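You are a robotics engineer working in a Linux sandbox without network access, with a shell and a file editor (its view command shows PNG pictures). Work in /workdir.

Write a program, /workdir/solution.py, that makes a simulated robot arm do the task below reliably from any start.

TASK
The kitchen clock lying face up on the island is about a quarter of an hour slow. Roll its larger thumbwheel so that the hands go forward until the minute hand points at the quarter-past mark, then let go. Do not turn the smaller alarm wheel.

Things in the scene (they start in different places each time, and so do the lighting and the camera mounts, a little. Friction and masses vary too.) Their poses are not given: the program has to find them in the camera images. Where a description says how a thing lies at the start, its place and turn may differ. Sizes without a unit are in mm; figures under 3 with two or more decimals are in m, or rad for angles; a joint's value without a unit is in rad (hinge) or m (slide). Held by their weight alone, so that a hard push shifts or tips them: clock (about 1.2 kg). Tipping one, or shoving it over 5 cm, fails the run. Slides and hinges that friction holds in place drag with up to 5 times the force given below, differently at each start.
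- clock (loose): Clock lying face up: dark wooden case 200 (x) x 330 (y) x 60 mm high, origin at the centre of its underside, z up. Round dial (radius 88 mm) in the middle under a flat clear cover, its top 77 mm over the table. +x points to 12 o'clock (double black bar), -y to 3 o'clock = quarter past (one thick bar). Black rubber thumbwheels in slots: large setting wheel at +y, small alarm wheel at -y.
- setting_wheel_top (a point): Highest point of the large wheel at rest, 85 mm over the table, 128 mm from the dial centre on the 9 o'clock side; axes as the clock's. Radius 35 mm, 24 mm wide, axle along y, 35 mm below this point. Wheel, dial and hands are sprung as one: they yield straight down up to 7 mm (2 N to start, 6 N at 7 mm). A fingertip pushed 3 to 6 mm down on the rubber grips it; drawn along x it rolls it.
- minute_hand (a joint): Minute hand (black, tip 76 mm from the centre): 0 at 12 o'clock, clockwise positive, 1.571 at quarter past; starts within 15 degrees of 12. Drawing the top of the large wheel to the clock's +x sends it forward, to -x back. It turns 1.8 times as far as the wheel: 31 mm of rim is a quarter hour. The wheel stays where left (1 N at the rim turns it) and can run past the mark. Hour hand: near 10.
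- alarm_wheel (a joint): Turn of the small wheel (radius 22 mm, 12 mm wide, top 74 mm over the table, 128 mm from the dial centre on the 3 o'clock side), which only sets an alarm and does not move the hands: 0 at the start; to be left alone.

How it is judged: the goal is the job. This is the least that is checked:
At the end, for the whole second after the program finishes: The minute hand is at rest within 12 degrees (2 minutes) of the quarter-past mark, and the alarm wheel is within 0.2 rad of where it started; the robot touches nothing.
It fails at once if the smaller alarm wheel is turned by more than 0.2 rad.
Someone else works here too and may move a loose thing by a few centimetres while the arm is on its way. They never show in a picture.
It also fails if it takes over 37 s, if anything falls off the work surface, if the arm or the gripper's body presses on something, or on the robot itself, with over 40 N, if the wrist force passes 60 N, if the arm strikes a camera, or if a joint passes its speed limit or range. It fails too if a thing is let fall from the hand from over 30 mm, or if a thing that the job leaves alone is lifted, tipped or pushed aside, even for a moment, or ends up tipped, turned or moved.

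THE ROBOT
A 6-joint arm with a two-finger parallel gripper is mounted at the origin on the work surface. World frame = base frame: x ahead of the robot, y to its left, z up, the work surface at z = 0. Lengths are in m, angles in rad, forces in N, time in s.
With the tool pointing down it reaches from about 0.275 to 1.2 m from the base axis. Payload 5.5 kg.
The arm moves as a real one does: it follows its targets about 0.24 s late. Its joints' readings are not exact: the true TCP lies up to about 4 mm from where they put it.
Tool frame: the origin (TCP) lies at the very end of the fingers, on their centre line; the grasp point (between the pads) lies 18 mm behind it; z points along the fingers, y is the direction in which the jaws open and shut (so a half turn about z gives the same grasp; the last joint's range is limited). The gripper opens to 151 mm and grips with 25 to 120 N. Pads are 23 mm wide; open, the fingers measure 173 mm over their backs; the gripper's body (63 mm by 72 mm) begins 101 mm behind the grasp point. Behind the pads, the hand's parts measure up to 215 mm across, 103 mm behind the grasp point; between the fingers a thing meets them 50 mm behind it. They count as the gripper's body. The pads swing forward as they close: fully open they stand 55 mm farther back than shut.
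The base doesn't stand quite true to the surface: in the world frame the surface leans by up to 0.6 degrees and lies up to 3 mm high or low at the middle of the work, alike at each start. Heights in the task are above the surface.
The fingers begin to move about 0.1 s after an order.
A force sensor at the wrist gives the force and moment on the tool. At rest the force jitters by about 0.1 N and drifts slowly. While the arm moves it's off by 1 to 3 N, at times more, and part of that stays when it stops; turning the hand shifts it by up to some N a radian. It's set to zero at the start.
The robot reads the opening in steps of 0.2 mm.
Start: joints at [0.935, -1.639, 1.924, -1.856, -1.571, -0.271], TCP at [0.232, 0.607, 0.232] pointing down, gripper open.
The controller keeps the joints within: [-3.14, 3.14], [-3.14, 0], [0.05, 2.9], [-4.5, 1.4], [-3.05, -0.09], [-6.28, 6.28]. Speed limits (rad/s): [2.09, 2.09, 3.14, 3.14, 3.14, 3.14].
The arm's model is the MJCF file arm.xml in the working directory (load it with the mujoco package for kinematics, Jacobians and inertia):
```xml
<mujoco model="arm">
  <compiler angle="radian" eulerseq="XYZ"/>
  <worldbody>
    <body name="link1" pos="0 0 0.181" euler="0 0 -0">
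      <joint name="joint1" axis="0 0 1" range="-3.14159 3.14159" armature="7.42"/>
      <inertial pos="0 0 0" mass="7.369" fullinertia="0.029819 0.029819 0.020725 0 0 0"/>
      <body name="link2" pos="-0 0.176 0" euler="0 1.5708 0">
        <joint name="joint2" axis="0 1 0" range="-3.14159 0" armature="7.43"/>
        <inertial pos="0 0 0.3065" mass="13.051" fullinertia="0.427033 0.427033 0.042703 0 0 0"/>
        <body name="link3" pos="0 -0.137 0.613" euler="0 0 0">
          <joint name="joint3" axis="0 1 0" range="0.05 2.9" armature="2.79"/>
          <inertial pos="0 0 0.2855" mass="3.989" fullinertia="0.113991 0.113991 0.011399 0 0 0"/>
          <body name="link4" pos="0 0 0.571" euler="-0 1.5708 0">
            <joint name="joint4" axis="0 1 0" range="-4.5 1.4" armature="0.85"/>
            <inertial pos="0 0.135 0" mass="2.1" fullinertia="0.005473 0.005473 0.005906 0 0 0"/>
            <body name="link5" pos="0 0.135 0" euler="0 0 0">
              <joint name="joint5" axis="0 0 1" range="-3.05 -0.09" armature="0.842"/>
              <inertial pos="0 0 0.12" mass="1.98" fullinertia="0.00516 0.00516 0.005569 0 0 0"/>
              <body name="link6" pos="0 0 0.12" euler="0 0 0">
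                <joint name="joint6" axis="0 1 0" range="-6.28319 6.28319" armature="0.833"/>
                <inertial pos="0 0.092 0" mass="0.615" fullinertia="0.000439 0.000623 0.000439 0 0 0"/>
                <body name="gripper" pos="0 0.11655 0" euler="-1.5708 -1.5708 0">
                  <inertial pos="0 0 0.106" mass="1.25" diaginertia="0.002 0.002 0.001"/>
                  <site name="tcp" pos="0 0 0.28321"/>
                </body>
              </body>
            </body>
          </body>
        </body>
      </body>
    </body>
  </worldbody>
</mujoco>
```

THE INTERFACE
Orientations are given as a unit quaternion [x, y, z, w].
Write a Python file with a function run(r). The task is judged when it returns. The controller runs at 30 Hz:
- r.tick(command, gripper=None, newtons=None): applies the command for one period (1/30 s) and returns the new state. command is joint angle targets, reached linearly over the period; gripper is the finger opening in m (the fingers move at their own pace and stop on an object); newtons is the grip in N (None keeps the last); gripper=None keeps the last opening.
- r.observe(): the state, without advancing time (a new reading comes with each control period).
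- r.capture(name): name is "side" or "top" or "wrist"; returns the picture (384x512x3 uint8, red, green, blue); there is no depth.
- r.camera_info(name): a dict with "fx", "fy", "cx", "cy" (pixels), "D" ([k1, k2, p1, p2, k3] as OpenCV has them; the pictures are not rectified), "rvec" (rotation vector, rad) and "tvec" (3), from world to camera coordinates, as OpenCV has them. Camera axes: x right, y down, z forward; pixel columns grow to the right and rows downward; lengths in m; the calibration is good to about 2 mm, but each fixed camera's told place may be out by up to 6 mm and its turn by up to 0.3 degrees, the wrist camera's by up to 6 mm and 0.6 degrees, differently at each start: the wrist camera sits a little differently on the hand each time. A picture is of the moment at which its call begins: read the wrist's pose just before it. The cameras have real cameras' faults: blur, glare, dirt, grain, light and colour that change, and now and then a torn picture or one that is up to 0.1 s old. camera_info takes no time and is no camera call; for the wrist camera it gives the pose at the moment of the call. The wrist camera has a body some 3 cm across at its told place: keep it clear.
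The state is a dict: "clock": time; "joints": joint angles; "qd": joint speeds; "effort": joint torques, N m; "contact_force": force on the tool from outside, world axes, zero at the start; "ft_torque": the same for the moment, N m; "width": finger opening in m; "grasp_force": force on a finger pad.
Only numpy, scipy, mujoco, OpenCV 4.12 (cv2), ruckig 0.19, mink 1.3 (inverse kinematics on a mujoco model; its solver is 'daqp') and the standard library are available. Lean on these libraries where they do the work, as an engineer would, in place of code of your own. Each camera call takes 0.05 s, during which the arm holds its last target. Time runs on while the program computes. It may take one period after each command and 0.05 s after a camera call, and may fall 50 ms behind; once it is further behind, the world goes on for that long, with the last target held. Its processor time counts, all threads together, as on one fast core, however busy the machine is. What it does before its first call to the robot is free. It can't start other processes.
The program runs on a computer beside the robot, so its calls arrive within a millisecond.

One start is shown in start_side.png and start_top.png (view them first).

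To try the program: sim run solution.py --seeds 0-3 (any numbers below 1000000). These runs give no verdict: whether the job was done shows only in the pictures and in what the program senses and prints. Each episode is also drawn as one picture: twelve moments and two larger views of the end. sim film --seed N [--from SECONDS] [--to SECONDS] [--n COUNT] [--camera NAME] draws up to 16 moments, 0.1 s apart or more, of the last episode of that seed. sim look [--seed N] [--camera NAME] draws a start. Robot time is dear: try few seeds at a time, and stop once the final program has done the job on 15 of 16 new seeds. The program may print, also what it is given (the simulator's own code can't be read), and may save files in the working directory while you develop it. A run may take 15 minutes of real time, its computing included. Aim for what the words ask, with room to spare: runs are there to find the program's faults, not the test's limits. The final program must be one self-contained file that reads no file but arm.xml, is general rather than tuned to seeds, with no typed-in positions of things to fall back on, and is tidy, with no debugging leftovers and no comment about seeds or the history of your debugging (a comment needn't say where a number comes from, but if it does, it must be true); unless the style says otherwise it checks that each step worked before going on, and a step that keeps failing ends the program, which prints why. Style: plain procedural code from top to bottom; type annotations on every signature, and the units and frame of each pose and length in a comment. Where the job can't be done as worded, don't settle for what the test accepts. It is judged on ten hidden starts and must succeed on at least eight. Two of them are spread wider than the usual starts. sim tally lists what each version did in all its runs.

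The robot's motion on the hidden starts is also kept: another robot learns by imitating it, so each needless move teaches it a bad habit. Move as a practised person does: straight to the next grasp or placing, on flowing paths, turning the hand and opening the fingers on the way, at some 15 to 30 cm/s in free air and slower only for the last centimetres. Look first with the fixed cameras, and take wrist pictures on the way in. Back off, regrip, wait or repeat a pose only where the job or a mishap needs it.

View /workdir/start_side.png

View /workdir/start_top.png

```bash
cd /workdir; ls -la; cat arm.xml; sim --help; sim run --help; sim look --help; sim film --help; nproc; python -V
```

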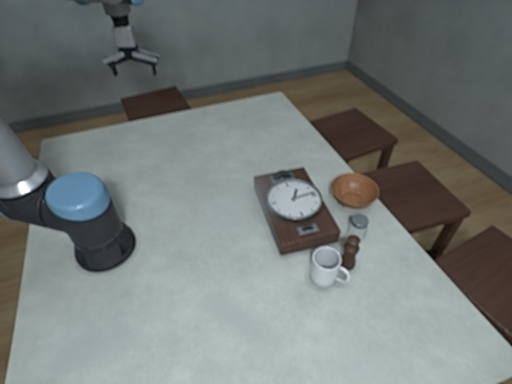

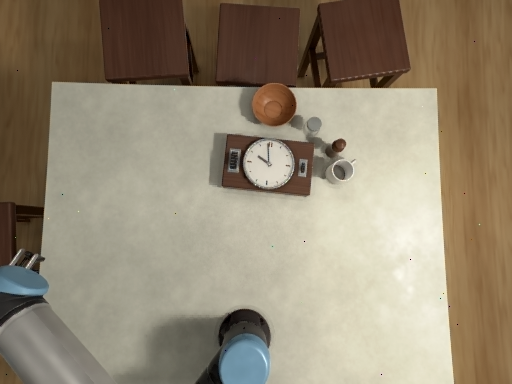

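```text
total 420
drwxr-xr-x  3 agent agent   4096 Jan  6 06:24 .
drwxr-xr-x 23 root  root    4096 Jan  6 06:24 ..
-rw-r--r--  1 agent agent   1917 Jan  1  1970 arm.xml
drwxr-xr-x  2 agent agent   4096 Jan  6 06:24 pics
-rw-r--r--  1 agent agent 205804 Jan  1  1970 start_side.png
-rw-r--r--  1 agent agent 202478 Jan  1  1970 start_top.png
<mujoco model="arm">
  <compiler angle="radian" eulerseq="XYZ"/>
  <worldbody>
    <body name="link1" pos="0 0 0.181" euler="0 0 -0">
      <joint name="joint1" axis="0 0 1" range="-3.14159 3.14159" armature="7.42"/>
      <inertial pos="0 0 0" mass="7.369" fullinertia="0.029819 0.029819 0.020725 0 0 0"/>
      <body name="link2" pos="-0 0.176 0" euler="0 1.5708 0">
        <joint name="joint2" axis="0 1 0" range="-3.14159 0" armature="7.43"/>
        <inertial pos="0 0 0.3065" mass="13.051" fullinertia="0.427033 0.427033 0.042703 0 0 0"/>
        <body name="link3" pos="0 -0.137 0.613" euler="0 0 0">
          <joint name="joint3" axis="0 1 0" range="0.05 2.9" armature="2.79"/>
          <inertial pos="0 0 0.2855" mass="3.989" fullinertia="0.113991 0.113991 0.011399 0 0 0"/>
          <body name="link4" pos="0 0 0.571" euler="-0 1.5708 0">
            <joint name="joint4" axis="0 1 0" range="-4.5 1.4" armature="0.85"/>
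            <inertial pos="0 0.135 0" mass="2.1" fullinertia="0.005473 0.005473 0.005906 0 0 0"/>
            <body name="link5" pos="0 0.135 0" euler="0 0 0">
              <joint name="joint5" axis="0 0 1" range="-3.05 -0.09" armature="0.842"/>
              <inertial pos="0 0 0.12" mass="1.98" fullinertia="0.00516 0.00516 0.005569 0 0 0"/>
              <body name="link6" pos="0 0 0.12" euler="0 0 0">
                <joint name="joint6" axis="0 1 0" range="-6.28319 6.28319" armature="0.833"/>
                <inertial pos="0 0.092 0" mass="0.615" fullinertia="0.000439 0.000623 0.000439 0 0 0"/>
                <body name="gripper" pos="0 0.11655 0" euler="-1.5708 -1.5708 0">
                  <inertial pos="0 0 0.106" mass="1.25" diaginertia="0.002 0.002 0.001"/>
                  <site name="tcp" pos="0 0 0.28321"/>
                </body>
              </body>
            </body>
          </body>
        </body>
      </body>
    </body>
  </worldbody>
</mujoco>usage: sim [-h] {run,look,film,tally} ...

positional arguments:
  {run,look,film,tally}

options:
  -h, --help            show this help message and exit
usage: sim run [-h] [--seeds SEEDS] [--film] program

positional arguments:
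  program

options:
  -h, --help     show this help message and exit
  --seeds SEEDS
  --film
usage: sim look [-h] [--seed SEED] [--camera CAMERA]

options:
  -h, --help       show this help message and exit
  --seed SEED
  --camera CAMERA
usage: sim film [-h] [--seed SEED] [--from START] [--to STOP] [--n N]
                [--camera CAMERA]

options:
  -h, --help       show this help message and exit
  --seed SEED
  --from START
  --to STOP
  --n N
  --camera CAMERA
4
Python 3.13.15
```

```bash
cd /workdir; for s in 1 2 3 4 5 6; do sim look --seed $s --camera top; done; sim look --seed 1 --camera wrist; sim look --seed 1; ls pics
```

```text
picture: /workdir/pics/look_1.png
picture: /workdir/pics/look_2.png
picture: /workdir/pics/look_3.png
picture: /workdir/pics/look_4.png
picture: /workdir/pics/look_5.png
picture: /workdir/pics/look_6.png
picture: /workdir/pics/look_7.png
picture: /workdir/pics/look_8.png
look_1.png
look_2.png
look_3.png
look_4.png
look_5.png
look_6.png
look_7.png
look_8.png
```

```bash
cd /workdir; python -c "
import cv2,numpy as np
I=[cv2.imread(f'pics/look_{i}.png') for i in range(1,9)]
print([i.shape for i in I])
I=[cv2.resize(i,(512,384)) for i in I[:6]]
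cv2.imwrite('m.png',np.vstack([np.hstack(I[:3]),np.hstack(I[3:6])]))"
```

View /workdir/m.png

View /workdir/pics/look_7.png

View /workdir/pics/look_8.png

```text
[(384, 512, 3), (384, 512, 3), (384, 512, 3), (384, 512, 3), (384, 512, 3), (384, 512, 3), (384, 512, 3), (384, 512, 3)]
```

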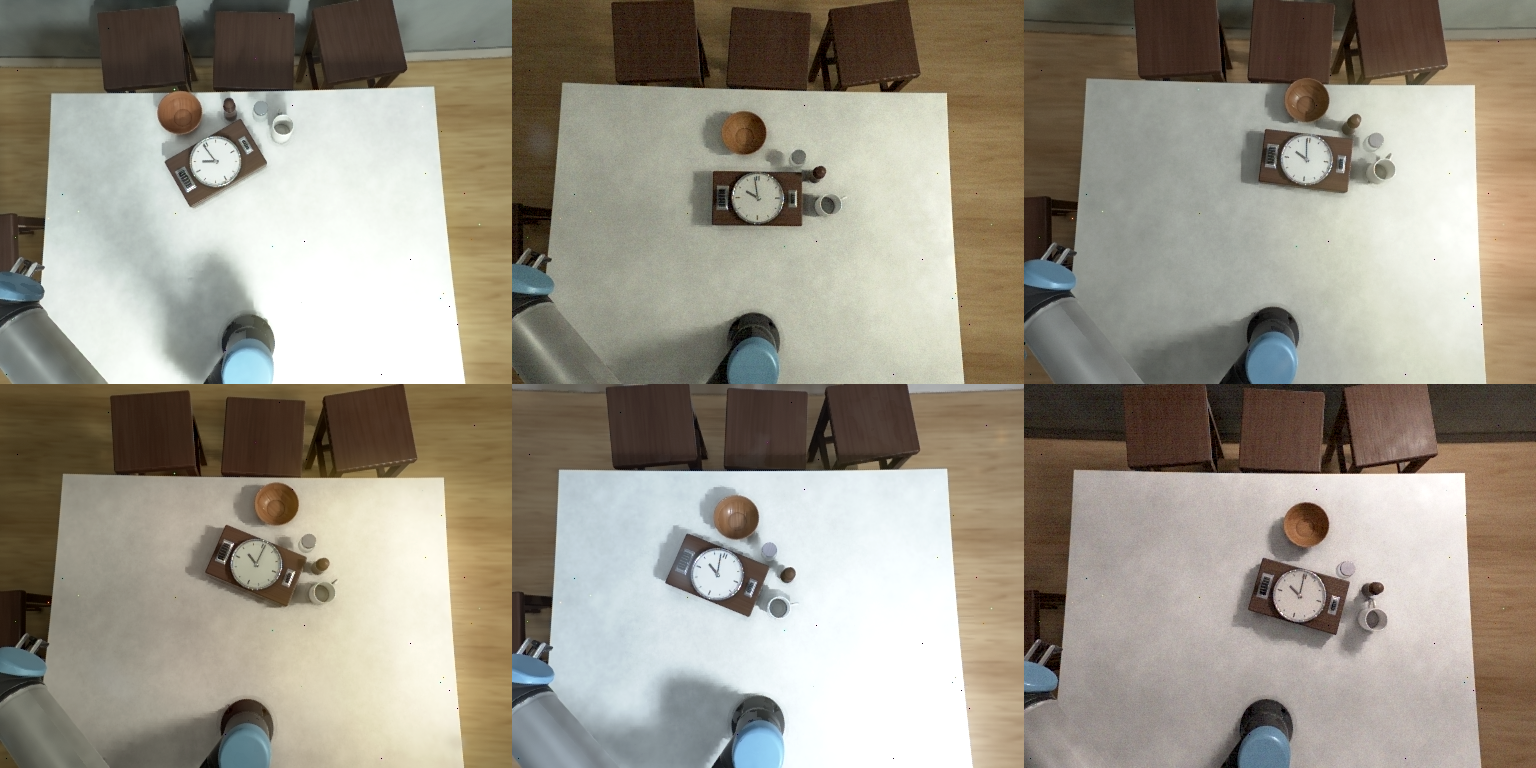

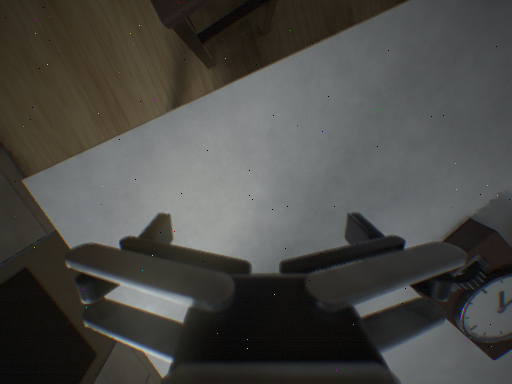

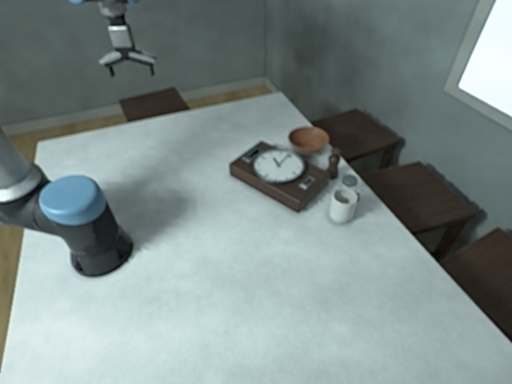

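```bash
cd /workdir; mkdir -p d; cat > p0.py <<'E'
import numpy as np, cv2, mujoco, pickle, time
def run(r):
    m=mujoco.MjModel.from_xml_path('arm.xml'); d=mujoco.MjData(m)
    s=r.observe(); print(s)
    d.qpos[:]=s['joints']; mujoco.mj_kinematics(m,d)
    p=d.site_xpos[0]; R=d.site_xmat[0].reshape(3,3); print(p,R)
    out={}
    for n in ['side','top','wrist']:
        c=r.camera_info(n); print(n,c)
        Rc=cv2.Rodrigues(np.array(c['rvec'],float))[0]; pc=-Rc.T@np.array(c['tvec'])
        print(pc,Rc.T)
        if n=='wrist': print('in tool',R.T@(pc-p),R.T@Rc.T)
        out[n]=(c,r.capture(n))
    q=s['joints']
    for i in range(50):
        s=r.tick(q,gripper=0.0)
        if i%3==0: print(s['clock'],s['width'],s['contact_force'],s['grasp_force'])
    out['closed']=(r.camera_info('wrist'),r.capture('wrist'))
    cv2.imwrite('d/closed.png',out['closed'][1][...,::-1])
    pickle.dump(out,open(f'd/p0_{int(time.time()*1000)}.pkl','wb'))
E
sim run p0.py --seeds 0-0; ls d pics
```

```text
seed 0: ran (3.17 s)
  peaks (forces smoothed over 0.04 s; joint_speed as a share of its limit): {'wrist_N': 0.24, 'joint_speed': 0.0}
  printed:
    {'clock': 0.0, 'joints': array([ 0.93499531, -1.6387024 ,  1.92420895, -1.85629834, -1.57079915,
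           -0.27101218]), 'qd': array([ 0.00172641, -0.00086898, -0.00352334, -0.00146949, -0.0035294 ,
           -0.00025498]), 'effort': array([-4.87319528e-01, -4.02795638e+01, -4.72435441e+01, -4.56537079e+00,
           -2.59126985e-02,  1.26561009e-02]), 'contact_force': array([0., 0., 0.]), 'ft_torque': array([-4.62620944e-05, -6.50922448e-04,  3.93749758e-04]), 'grasp_force': 0.0, 'width': 0.150715}
    [0.23190577 0.60723292 0.23200545] [[ 3.56748601e-01  9.34200426e-01 -1.35572858e-06]
     [ 9.34200426e-01 -3.56748601e-01 -1.25559103e-05]
     [-1.22133911e-05  3.21278122e-06 -1.00000000e+00]]
    side {'fx': 341.1413333333333, 'fy': 341.1413333333333, 'cx': 255.5, 'cy': 191.5, 'D': array([-0.05,  0.06,  0.  ,  0.  ,  0.  ]), 'rvec': array([ 2.29861152, -0.3978861 ,  0.16634933]), 'tvec': array([-0.49924183,  0.16675838,  1.07563491])}
    [ 0.25012353 -0.79779197  0.85732574] [[ 0.94237629 -0.23219856  0.24085421]
     [-0.33453192 -0.64559137  0.68651306]
     [-0.00391395 -0.72752705 -0.68606783]]
    top {'fx': 323.52, 'fy': 323.52, 'cx': 248.14000000000001, 'cy': 194.85999999999999, 'D': array([0.0579, 0.    , 0.    , 0.    , 0.    ]), 'rvec': array([ 2.16213624, -2.17796059,  0.11081207]), 'tvec': array([-0.0135102 ,  0.52849415,  1.16533086])}
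    [ 0.40819967 -0.01568157  1.21268781] [[-7.32622464e-03 -9.94877730e-01  1.00819787e-01]
     [-9.99972934e-01  7.22074715e-03 -1.41109027e-03]
     [ 6.75868100e-04 -1.00827396e-01 -9.94903704e-01]]
    wrist {'fx': 214.816, 'fy': 230.144, 'cx': 247.148, 'cy': 187.66, 'D': array([0., 0., 0., 0., 0.]), 'rvec': array([-2.77294649,  0.51239417,  0.08481556]), 'tvec': array([0.01231967, 0.55258283, 0.66577668])}
    [0.25196865 0.69236242 0.45376669] [[ 9.33942070e-01 -3.38485542e-01 -1.14803082e-01]
     [-3.57424199e-01 -8.84804659e-01 -2.98945910e-01]
     [-3.89432882e-04  3.20231562e-01 -9.47339219e-01]]
    in tool [ 0.08668271 -0.01162636 -0.22176234] [[-7.23307919e-04 -9.47343044e-01 -3.20219665e-01]
     [ 9.99999661e-01 -5.59485095e-04 -6.03596163e-04]
     [ 3.92654496e-04 -3.20219993e-01  9.47343128e-01]]
    0.1833 0.150715 [0.05942642 0.09338929 0.01718457] 0.0
    0.2833 0.14792 [ 0.05348635 -0.21135713  0.12182863] 0.0
    0.3833 0.136525 [-0.01349363 -0.18250039 -0.00627106] 0.0
    0.4833 0.121475 [ 0.01261654 -0.26033147 -0.1377109 ] 0.0
    0.5833 0.1032 [-0.07434355 -0.02800017 -0.10136251] 0.0
    0.6833 0.083205 [-0.04651742 -0.15001397 -0.15727839] 0.0
    0.7833 0.06708 [-0.12537614  0.08256057 -0.18765177] 0.0
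    0.8833 0.05117 [-0.05430917 -0.03736373 -0.07417497] 0.0
    0.9833 0.03526 [-0.0038582  -0.06434454 -0.03938353] 0.0
    1.0833 0.019135 [-0.0017825  -0.15830685 -0.08950249] 0.0
    1.1833 0.003225 [ 0.06134969 -0.20620385 -0.10480687] 0.0
    1.2833 0.0 [ 0.09862321 -0.1663723   0.02000004] 0.0
    1.3833 0.0 [-0.07319245 -0.15562504  0.01673689] 0.0
    1.4833 -0.0 [-0.10006611 -0.10240651  0.04099116] 0.0
    1.5833 0.0 [0.15458195 0.01644367 0.06623804] 0.0
    1.6833 0.0 [-0.03610822  0.0906212  -0.01982301] 0.0
    1.7833 -0.0 [-0.26019079 -0.0791277  -0.09659096] 0.0
seed 0 drawn, picture: /workdir/pics/film_1_0.png
1 run
d:
closed.png
p0_1799216697043.pkl

pics:
film_1_0.png
look_1.png
look_2.png
look_3.png
look_4.png
look_5.png
look_6.png
look_7.png
look_8.png
```

View /workdir/d/closed.png

View /workdir/pics/film_1_0.png

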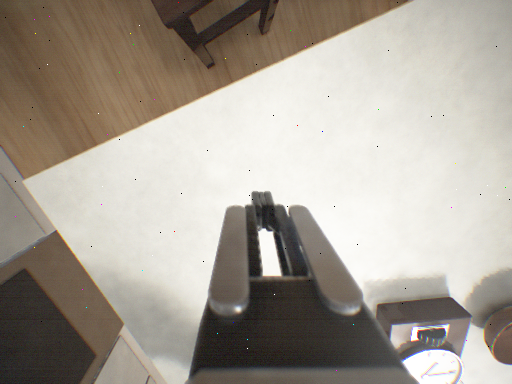

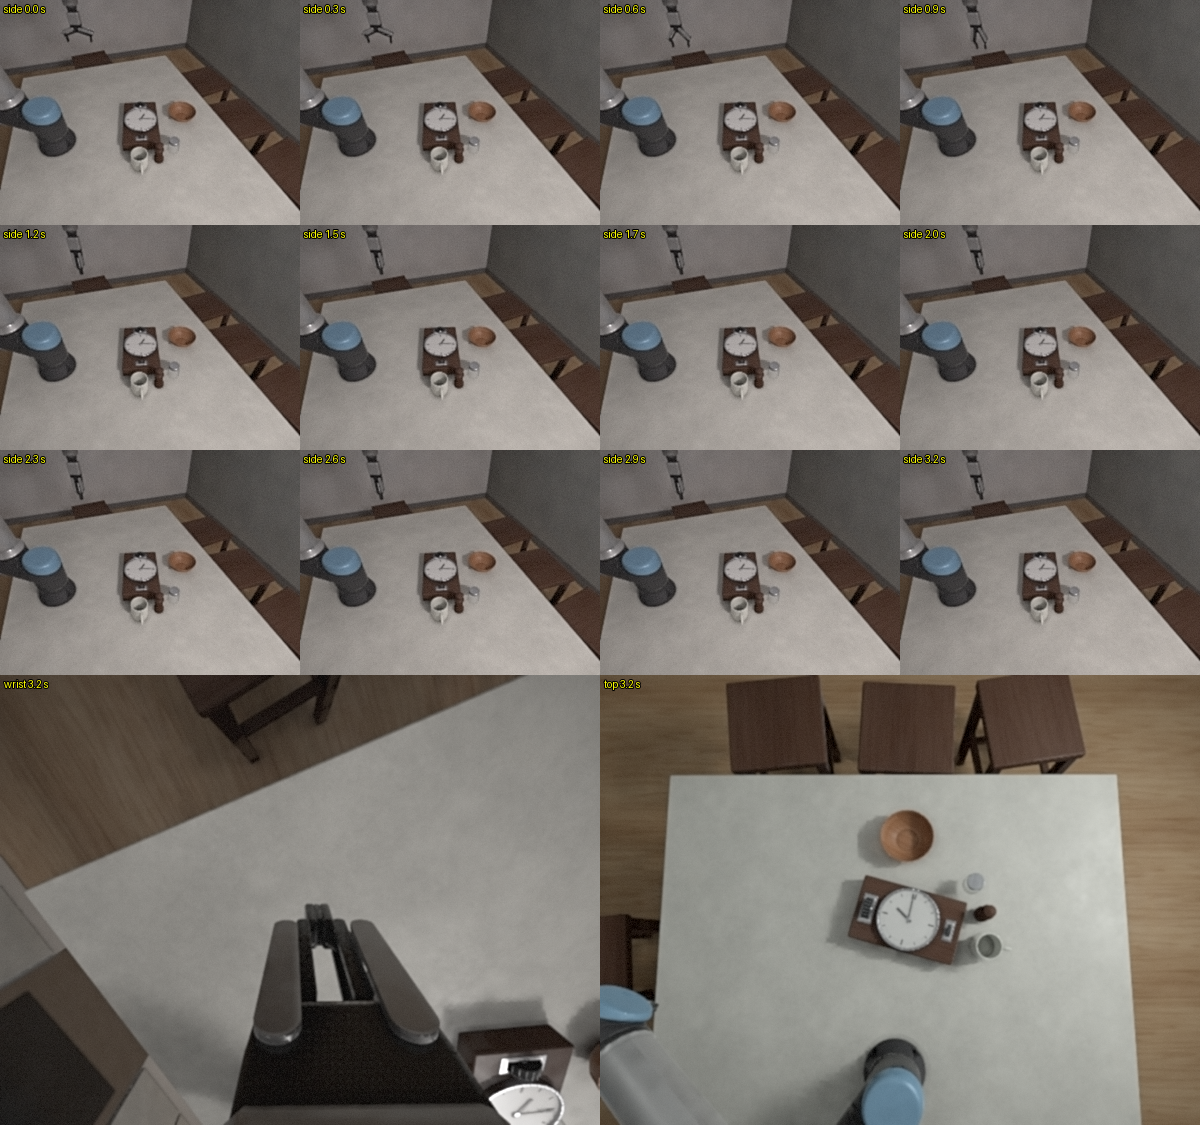

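```bash
cd /workdir; cat > lib0.py <<'E'
import numpy as np, cv2, mujoco
from scipy.spatial.transform import Rotation as Rot
def proj(c,P):
    R=cv2.Rodrigues(np.array(c['rvec'],float))[0]; X=P@R.T+c['tvec']
    x=X[...,0]/X[...,2]; y=X[...,1]/X[...,2]; r2=x*x+y*y; D=c['D']; k=1+r2*(D[0]+r2*(D[1]+r2*D[4]))
    return np.stack([c['fx']*x*k+c['cx'],c['fy']*y*k+c['cy']],-1).astype(np.float32)
def find(img,c):
    res=.005; xs=np.arange(0.1,1.15,res); ys=np.arange(-.7,.7,res)
    X,Y=np.meshgrid(xs,ys,indexing='ij'); P=np.stack([X,Y,0*X+.068],-1)
    g=cv2.GaussianBlur(cv2.cvtColor(img,cv2.COLOR_RGB2GRAY),(0,0),.7)
    W=cv2.remap(g,proj(c,P),None,cv2.INTER_LINEAR,borderMode=cv2.BORDER_REPLICATE).astype(np.float32)
    t=np.arange(-40,41)*res; A,B=np.meshgrid(t,t,indexing='ij'); best=[]
    for yaw in np.radians(np.arange(-90,90,4)):
        x=A*np.cos(yaw)+B*np.sin(yaw); y=-A*np.sin(yaw)+B*np.cos(yaw)
        T=np.where((abs(x)<.1)&(abs(y)<.165)&(np.hypot(x,y)>.088),0,1).astype(np.float32)
        s=cv2.matchTemplate(W,T,cv2.TM_CCOEFF_NORMED); _,m,_,l=cv2.minMaxLoc(s)
        best.append((m,xs[l[1]+40],ys[l[0]+40],yaw))
    return max(best)
m=mujoco.MjModel.from_xml_path('arm.xml'); d=mujoco.MjData(m)
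def fk(q):
    d.qpos[:]=q; mujoco.mj_kinematics(m,d); mujoco.mj_comPos(m,d); return d.site_xpos[0].copy(),d.site_xmat[0].reshape(3,3).copy()
def ik(q,p,yaw):
    q=np.array(q); c,s=np.cos(yaw),np.sin(yaw); Rt=np.array([[c,s,0],[s,-c,0],[0,0,-1]])
    for i in range(20):
        pp,R=fk(q); e=np.r_[p-pp,Rot.from_matrix(Rt@R.T).as_rotvec()]
        if abs(e).max()<1e-6:break
        J=np.zeros((6,6)); mujoco.mj_jacSite(m,d,J[:3],J[3:],0); q+=np.linalg.solve(J,e)
    return q
E
python -c "
from lib0 import *
import pickle,glob
c=pickle.load(open(glob.glob('d/p0*')[0],'rb'))['top'][0]
for i in range(1,7): print(find(cv2.imread(f'pics/look_{i}.png')[...,::-1].copy(),c))
"
cat lib0.py > p1.py; cat >> p1.py <<'E'
import pickle,time
def run(r):
    s=r.observe(); q=s['joints']; L=[]
    def snap(n):
        c=r.camera_info(n); st=r.observe(); im=r.capture(n); L.append((n,c,st,im)); return im,c
    im,c=snap('top'); snap('side')
    sc,x,y,yaw=find(im,c); print(sc,x,y,yaw,r.observe()['clock'])
    ex=np.array([np.cos(yaw),np.sin(yaw),0]); ey=np.array([-np.sin(yaw),np.cos(yaw),0]); o=np.array([x,y,0])
    p,R=fk(q); cur=np.r_[p,np.arctan2(R[1,0],R[0,0])]
    def go(p,yw,T):
        nonlocal q,cur
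        g=np.r_[p,yw]; n=int(T*30)
        for i in range(1,n+15):
            t=min(1,i/n); u=t**3*(10-15*t+6*t*t); v=cur+(g-cur)*u; q=ik(q,v[:3],v[3]); r.tick(q,gripper=0.)
        cur=g
    Z=np.array([0,0,1.])
    go(o+ey*.128-ex*.015+Z*.22,yaw,3); snap('wrist'); snap('top'); snap('side')
    go(o+ey*.128-ex*.015+Z*.15,yaw,1); snap('wrist')
    go(o+ey*.128-ex*.015+Z*.105,yaw,1); snap('wrist'); snap('top'); snap('side')
    go(o-ex*.13+Z*.105,yaw,1.5); snap('wrist')
    go(o+ey*.128-ex*.11+Z*.105,yaw,1.5); snap('wrist')
    pickle.dump(L,open(f'd/p1_{int(time.time()*1000)}.pkl','wb'))
E
sim run p1.py --seeds 2-2
python -c "
import pickle,glob,cv2,numpy as np
L=pickle.load(open(sorted(glob.glob('d/p1*'))[-1],'rb'))
I=[l[3][...,::-1] for l in L[2:]]
cv2.imwrite('m.png',np.vstack([np.hstack(I[i:i+3]) for i in (0,3,6)]))"
```

View /workdir/m.png

```text
(0.6281331181526184, np.float64(0.6450000000000005), np.float64(0.10000000000000075), np.float64(0.5235987755982988))
(0.7503632307052612, np.float64(0.5150000000000003), np.float64(-0.004999999999999338), np.float64(-0.03490658503988659))
(0.6186767816543579, np.float64(0.6500000000000005), np.float64(-0.13499999999999945), np.float64(-0.10471975511965978))
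(0.7004395723342896, np.float64(0.5700000000000004), np.float64(-0.03999999999999937), np.float64(-0.3839724354387525))
(0.7241175174713135, np.float64(0.5450000000000004), np.float64(0.13500000000000079), np.float64(-0.3839724354387525))
(0.7083290219306946, np.float64(0.4600000000000003), np.float64(-0.10499999999999943), np.float64(-0.3141592653589793))
seed 2: ran (12.18 s)
  peaks (forces smoothed over 0.04 s; joint_speed as a share of its limit): {'wrist_N': 0.71, 'joint_speed': 0.33}
  printed:
    0.762589156627655 0.5150000000000003 6.661338147750939e-16 0.03490658503988659 0.1
seed 2 drawn, picture: /workdir/pics/film_2_2.png
1 run
```

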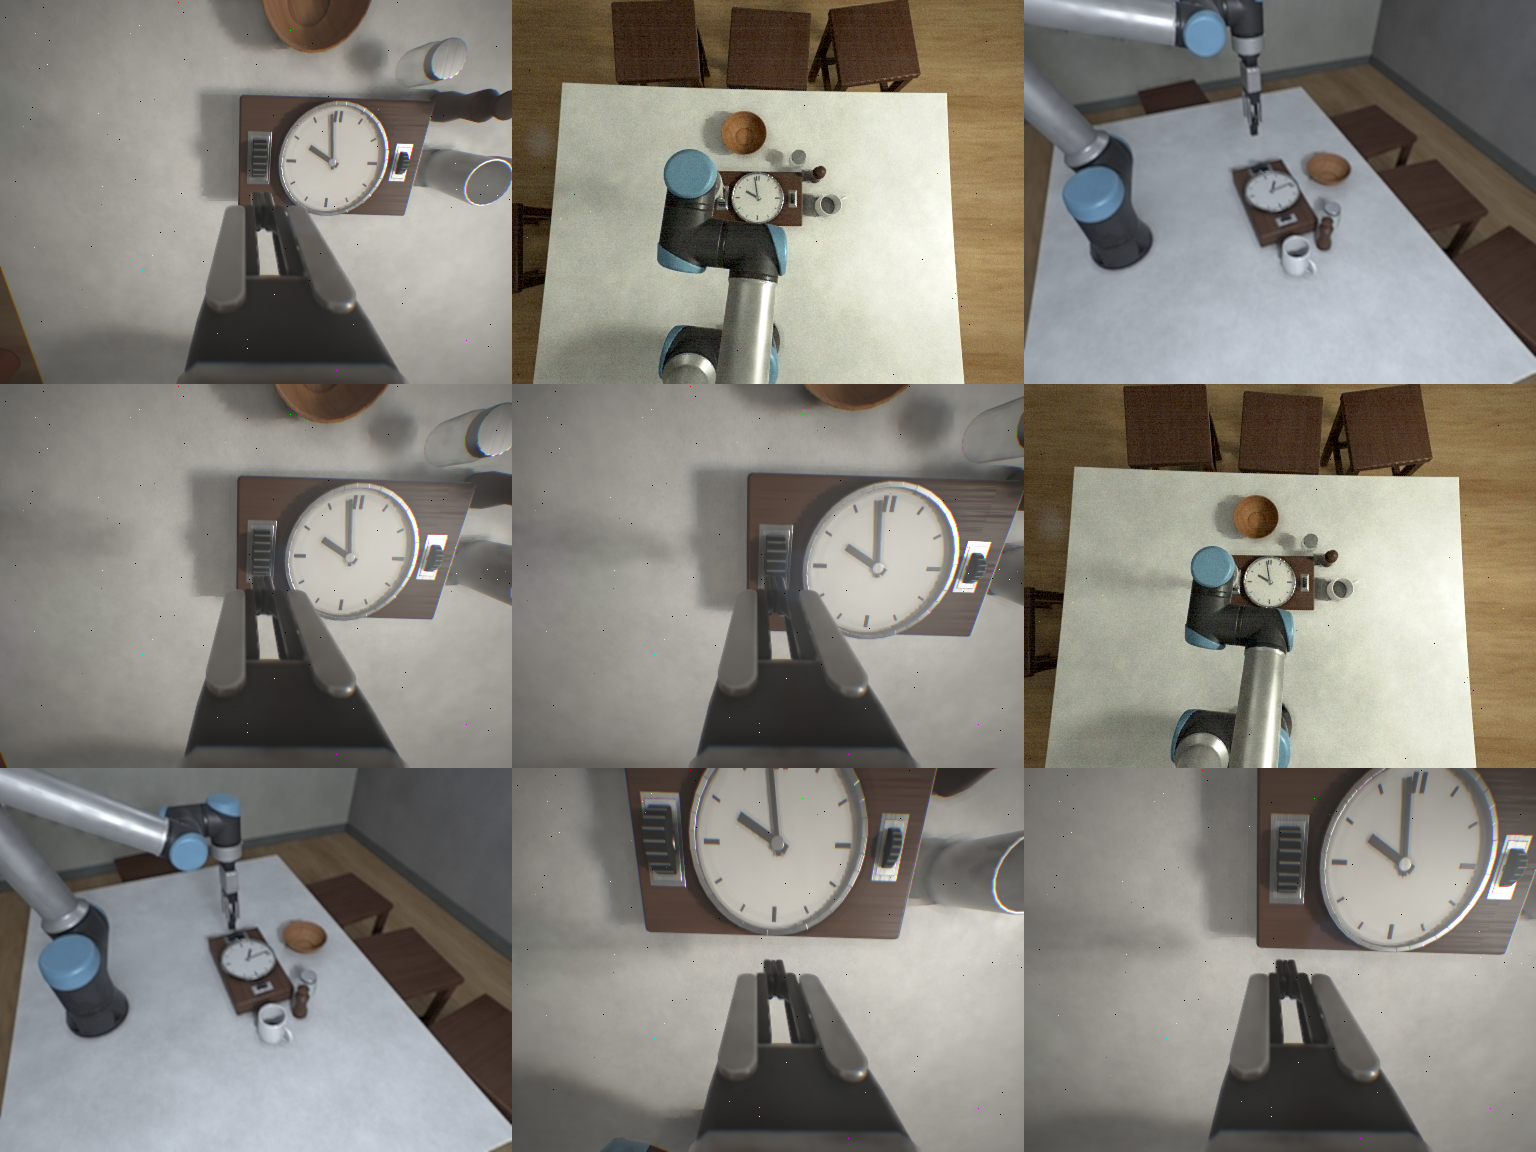

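```bash
cd /workdir; cat > t1.py <<'E'
from lib0 import *
import pickle,glob
L=pickle.load(open(sorted(glob.glob('d/p1*'))[-1],'rb'))
O=[]
for i in (2,6,9,10):
    n,c,st,im=L[i]
    t=np.arange(-350,350)*.0005
    A,B=np.meshgrid(-t[100:600],-t,indexing='ij')
    W=cv2.remap(im,proj(c,np.stack([A+.515,B,0*A+.070],-1)),None,cv2.INTER_CUBIC); O.append(W[...,::-1]); print(st['clock'],st['contact_force'])
cv2.imwrite('m.png',np.vstack([np.hstack(O[:2]),np.hstack(O[2:])]))
cv2.imwrite('m2.png',np.hstack([cv2.resize(L[i][3][150:260,215:315,::-1],None,fx=6,fy=6,interpolation=cv2.INTER_CUBIC) for i in (9,6)]))
E
python t1.py
```

View /workdir/m.png

View /workdir/m2.png

```text
3.5667 [-1.16623972 -1.12628944  0.22020541]
6.7 [-1.46057826 -1.1458602  -0.11639018]
8.8167 [-1.07540338 -1.42292963 -0.17933903]
10.8333 [-1.36092628 -1.24954085 -0.00826968]
```

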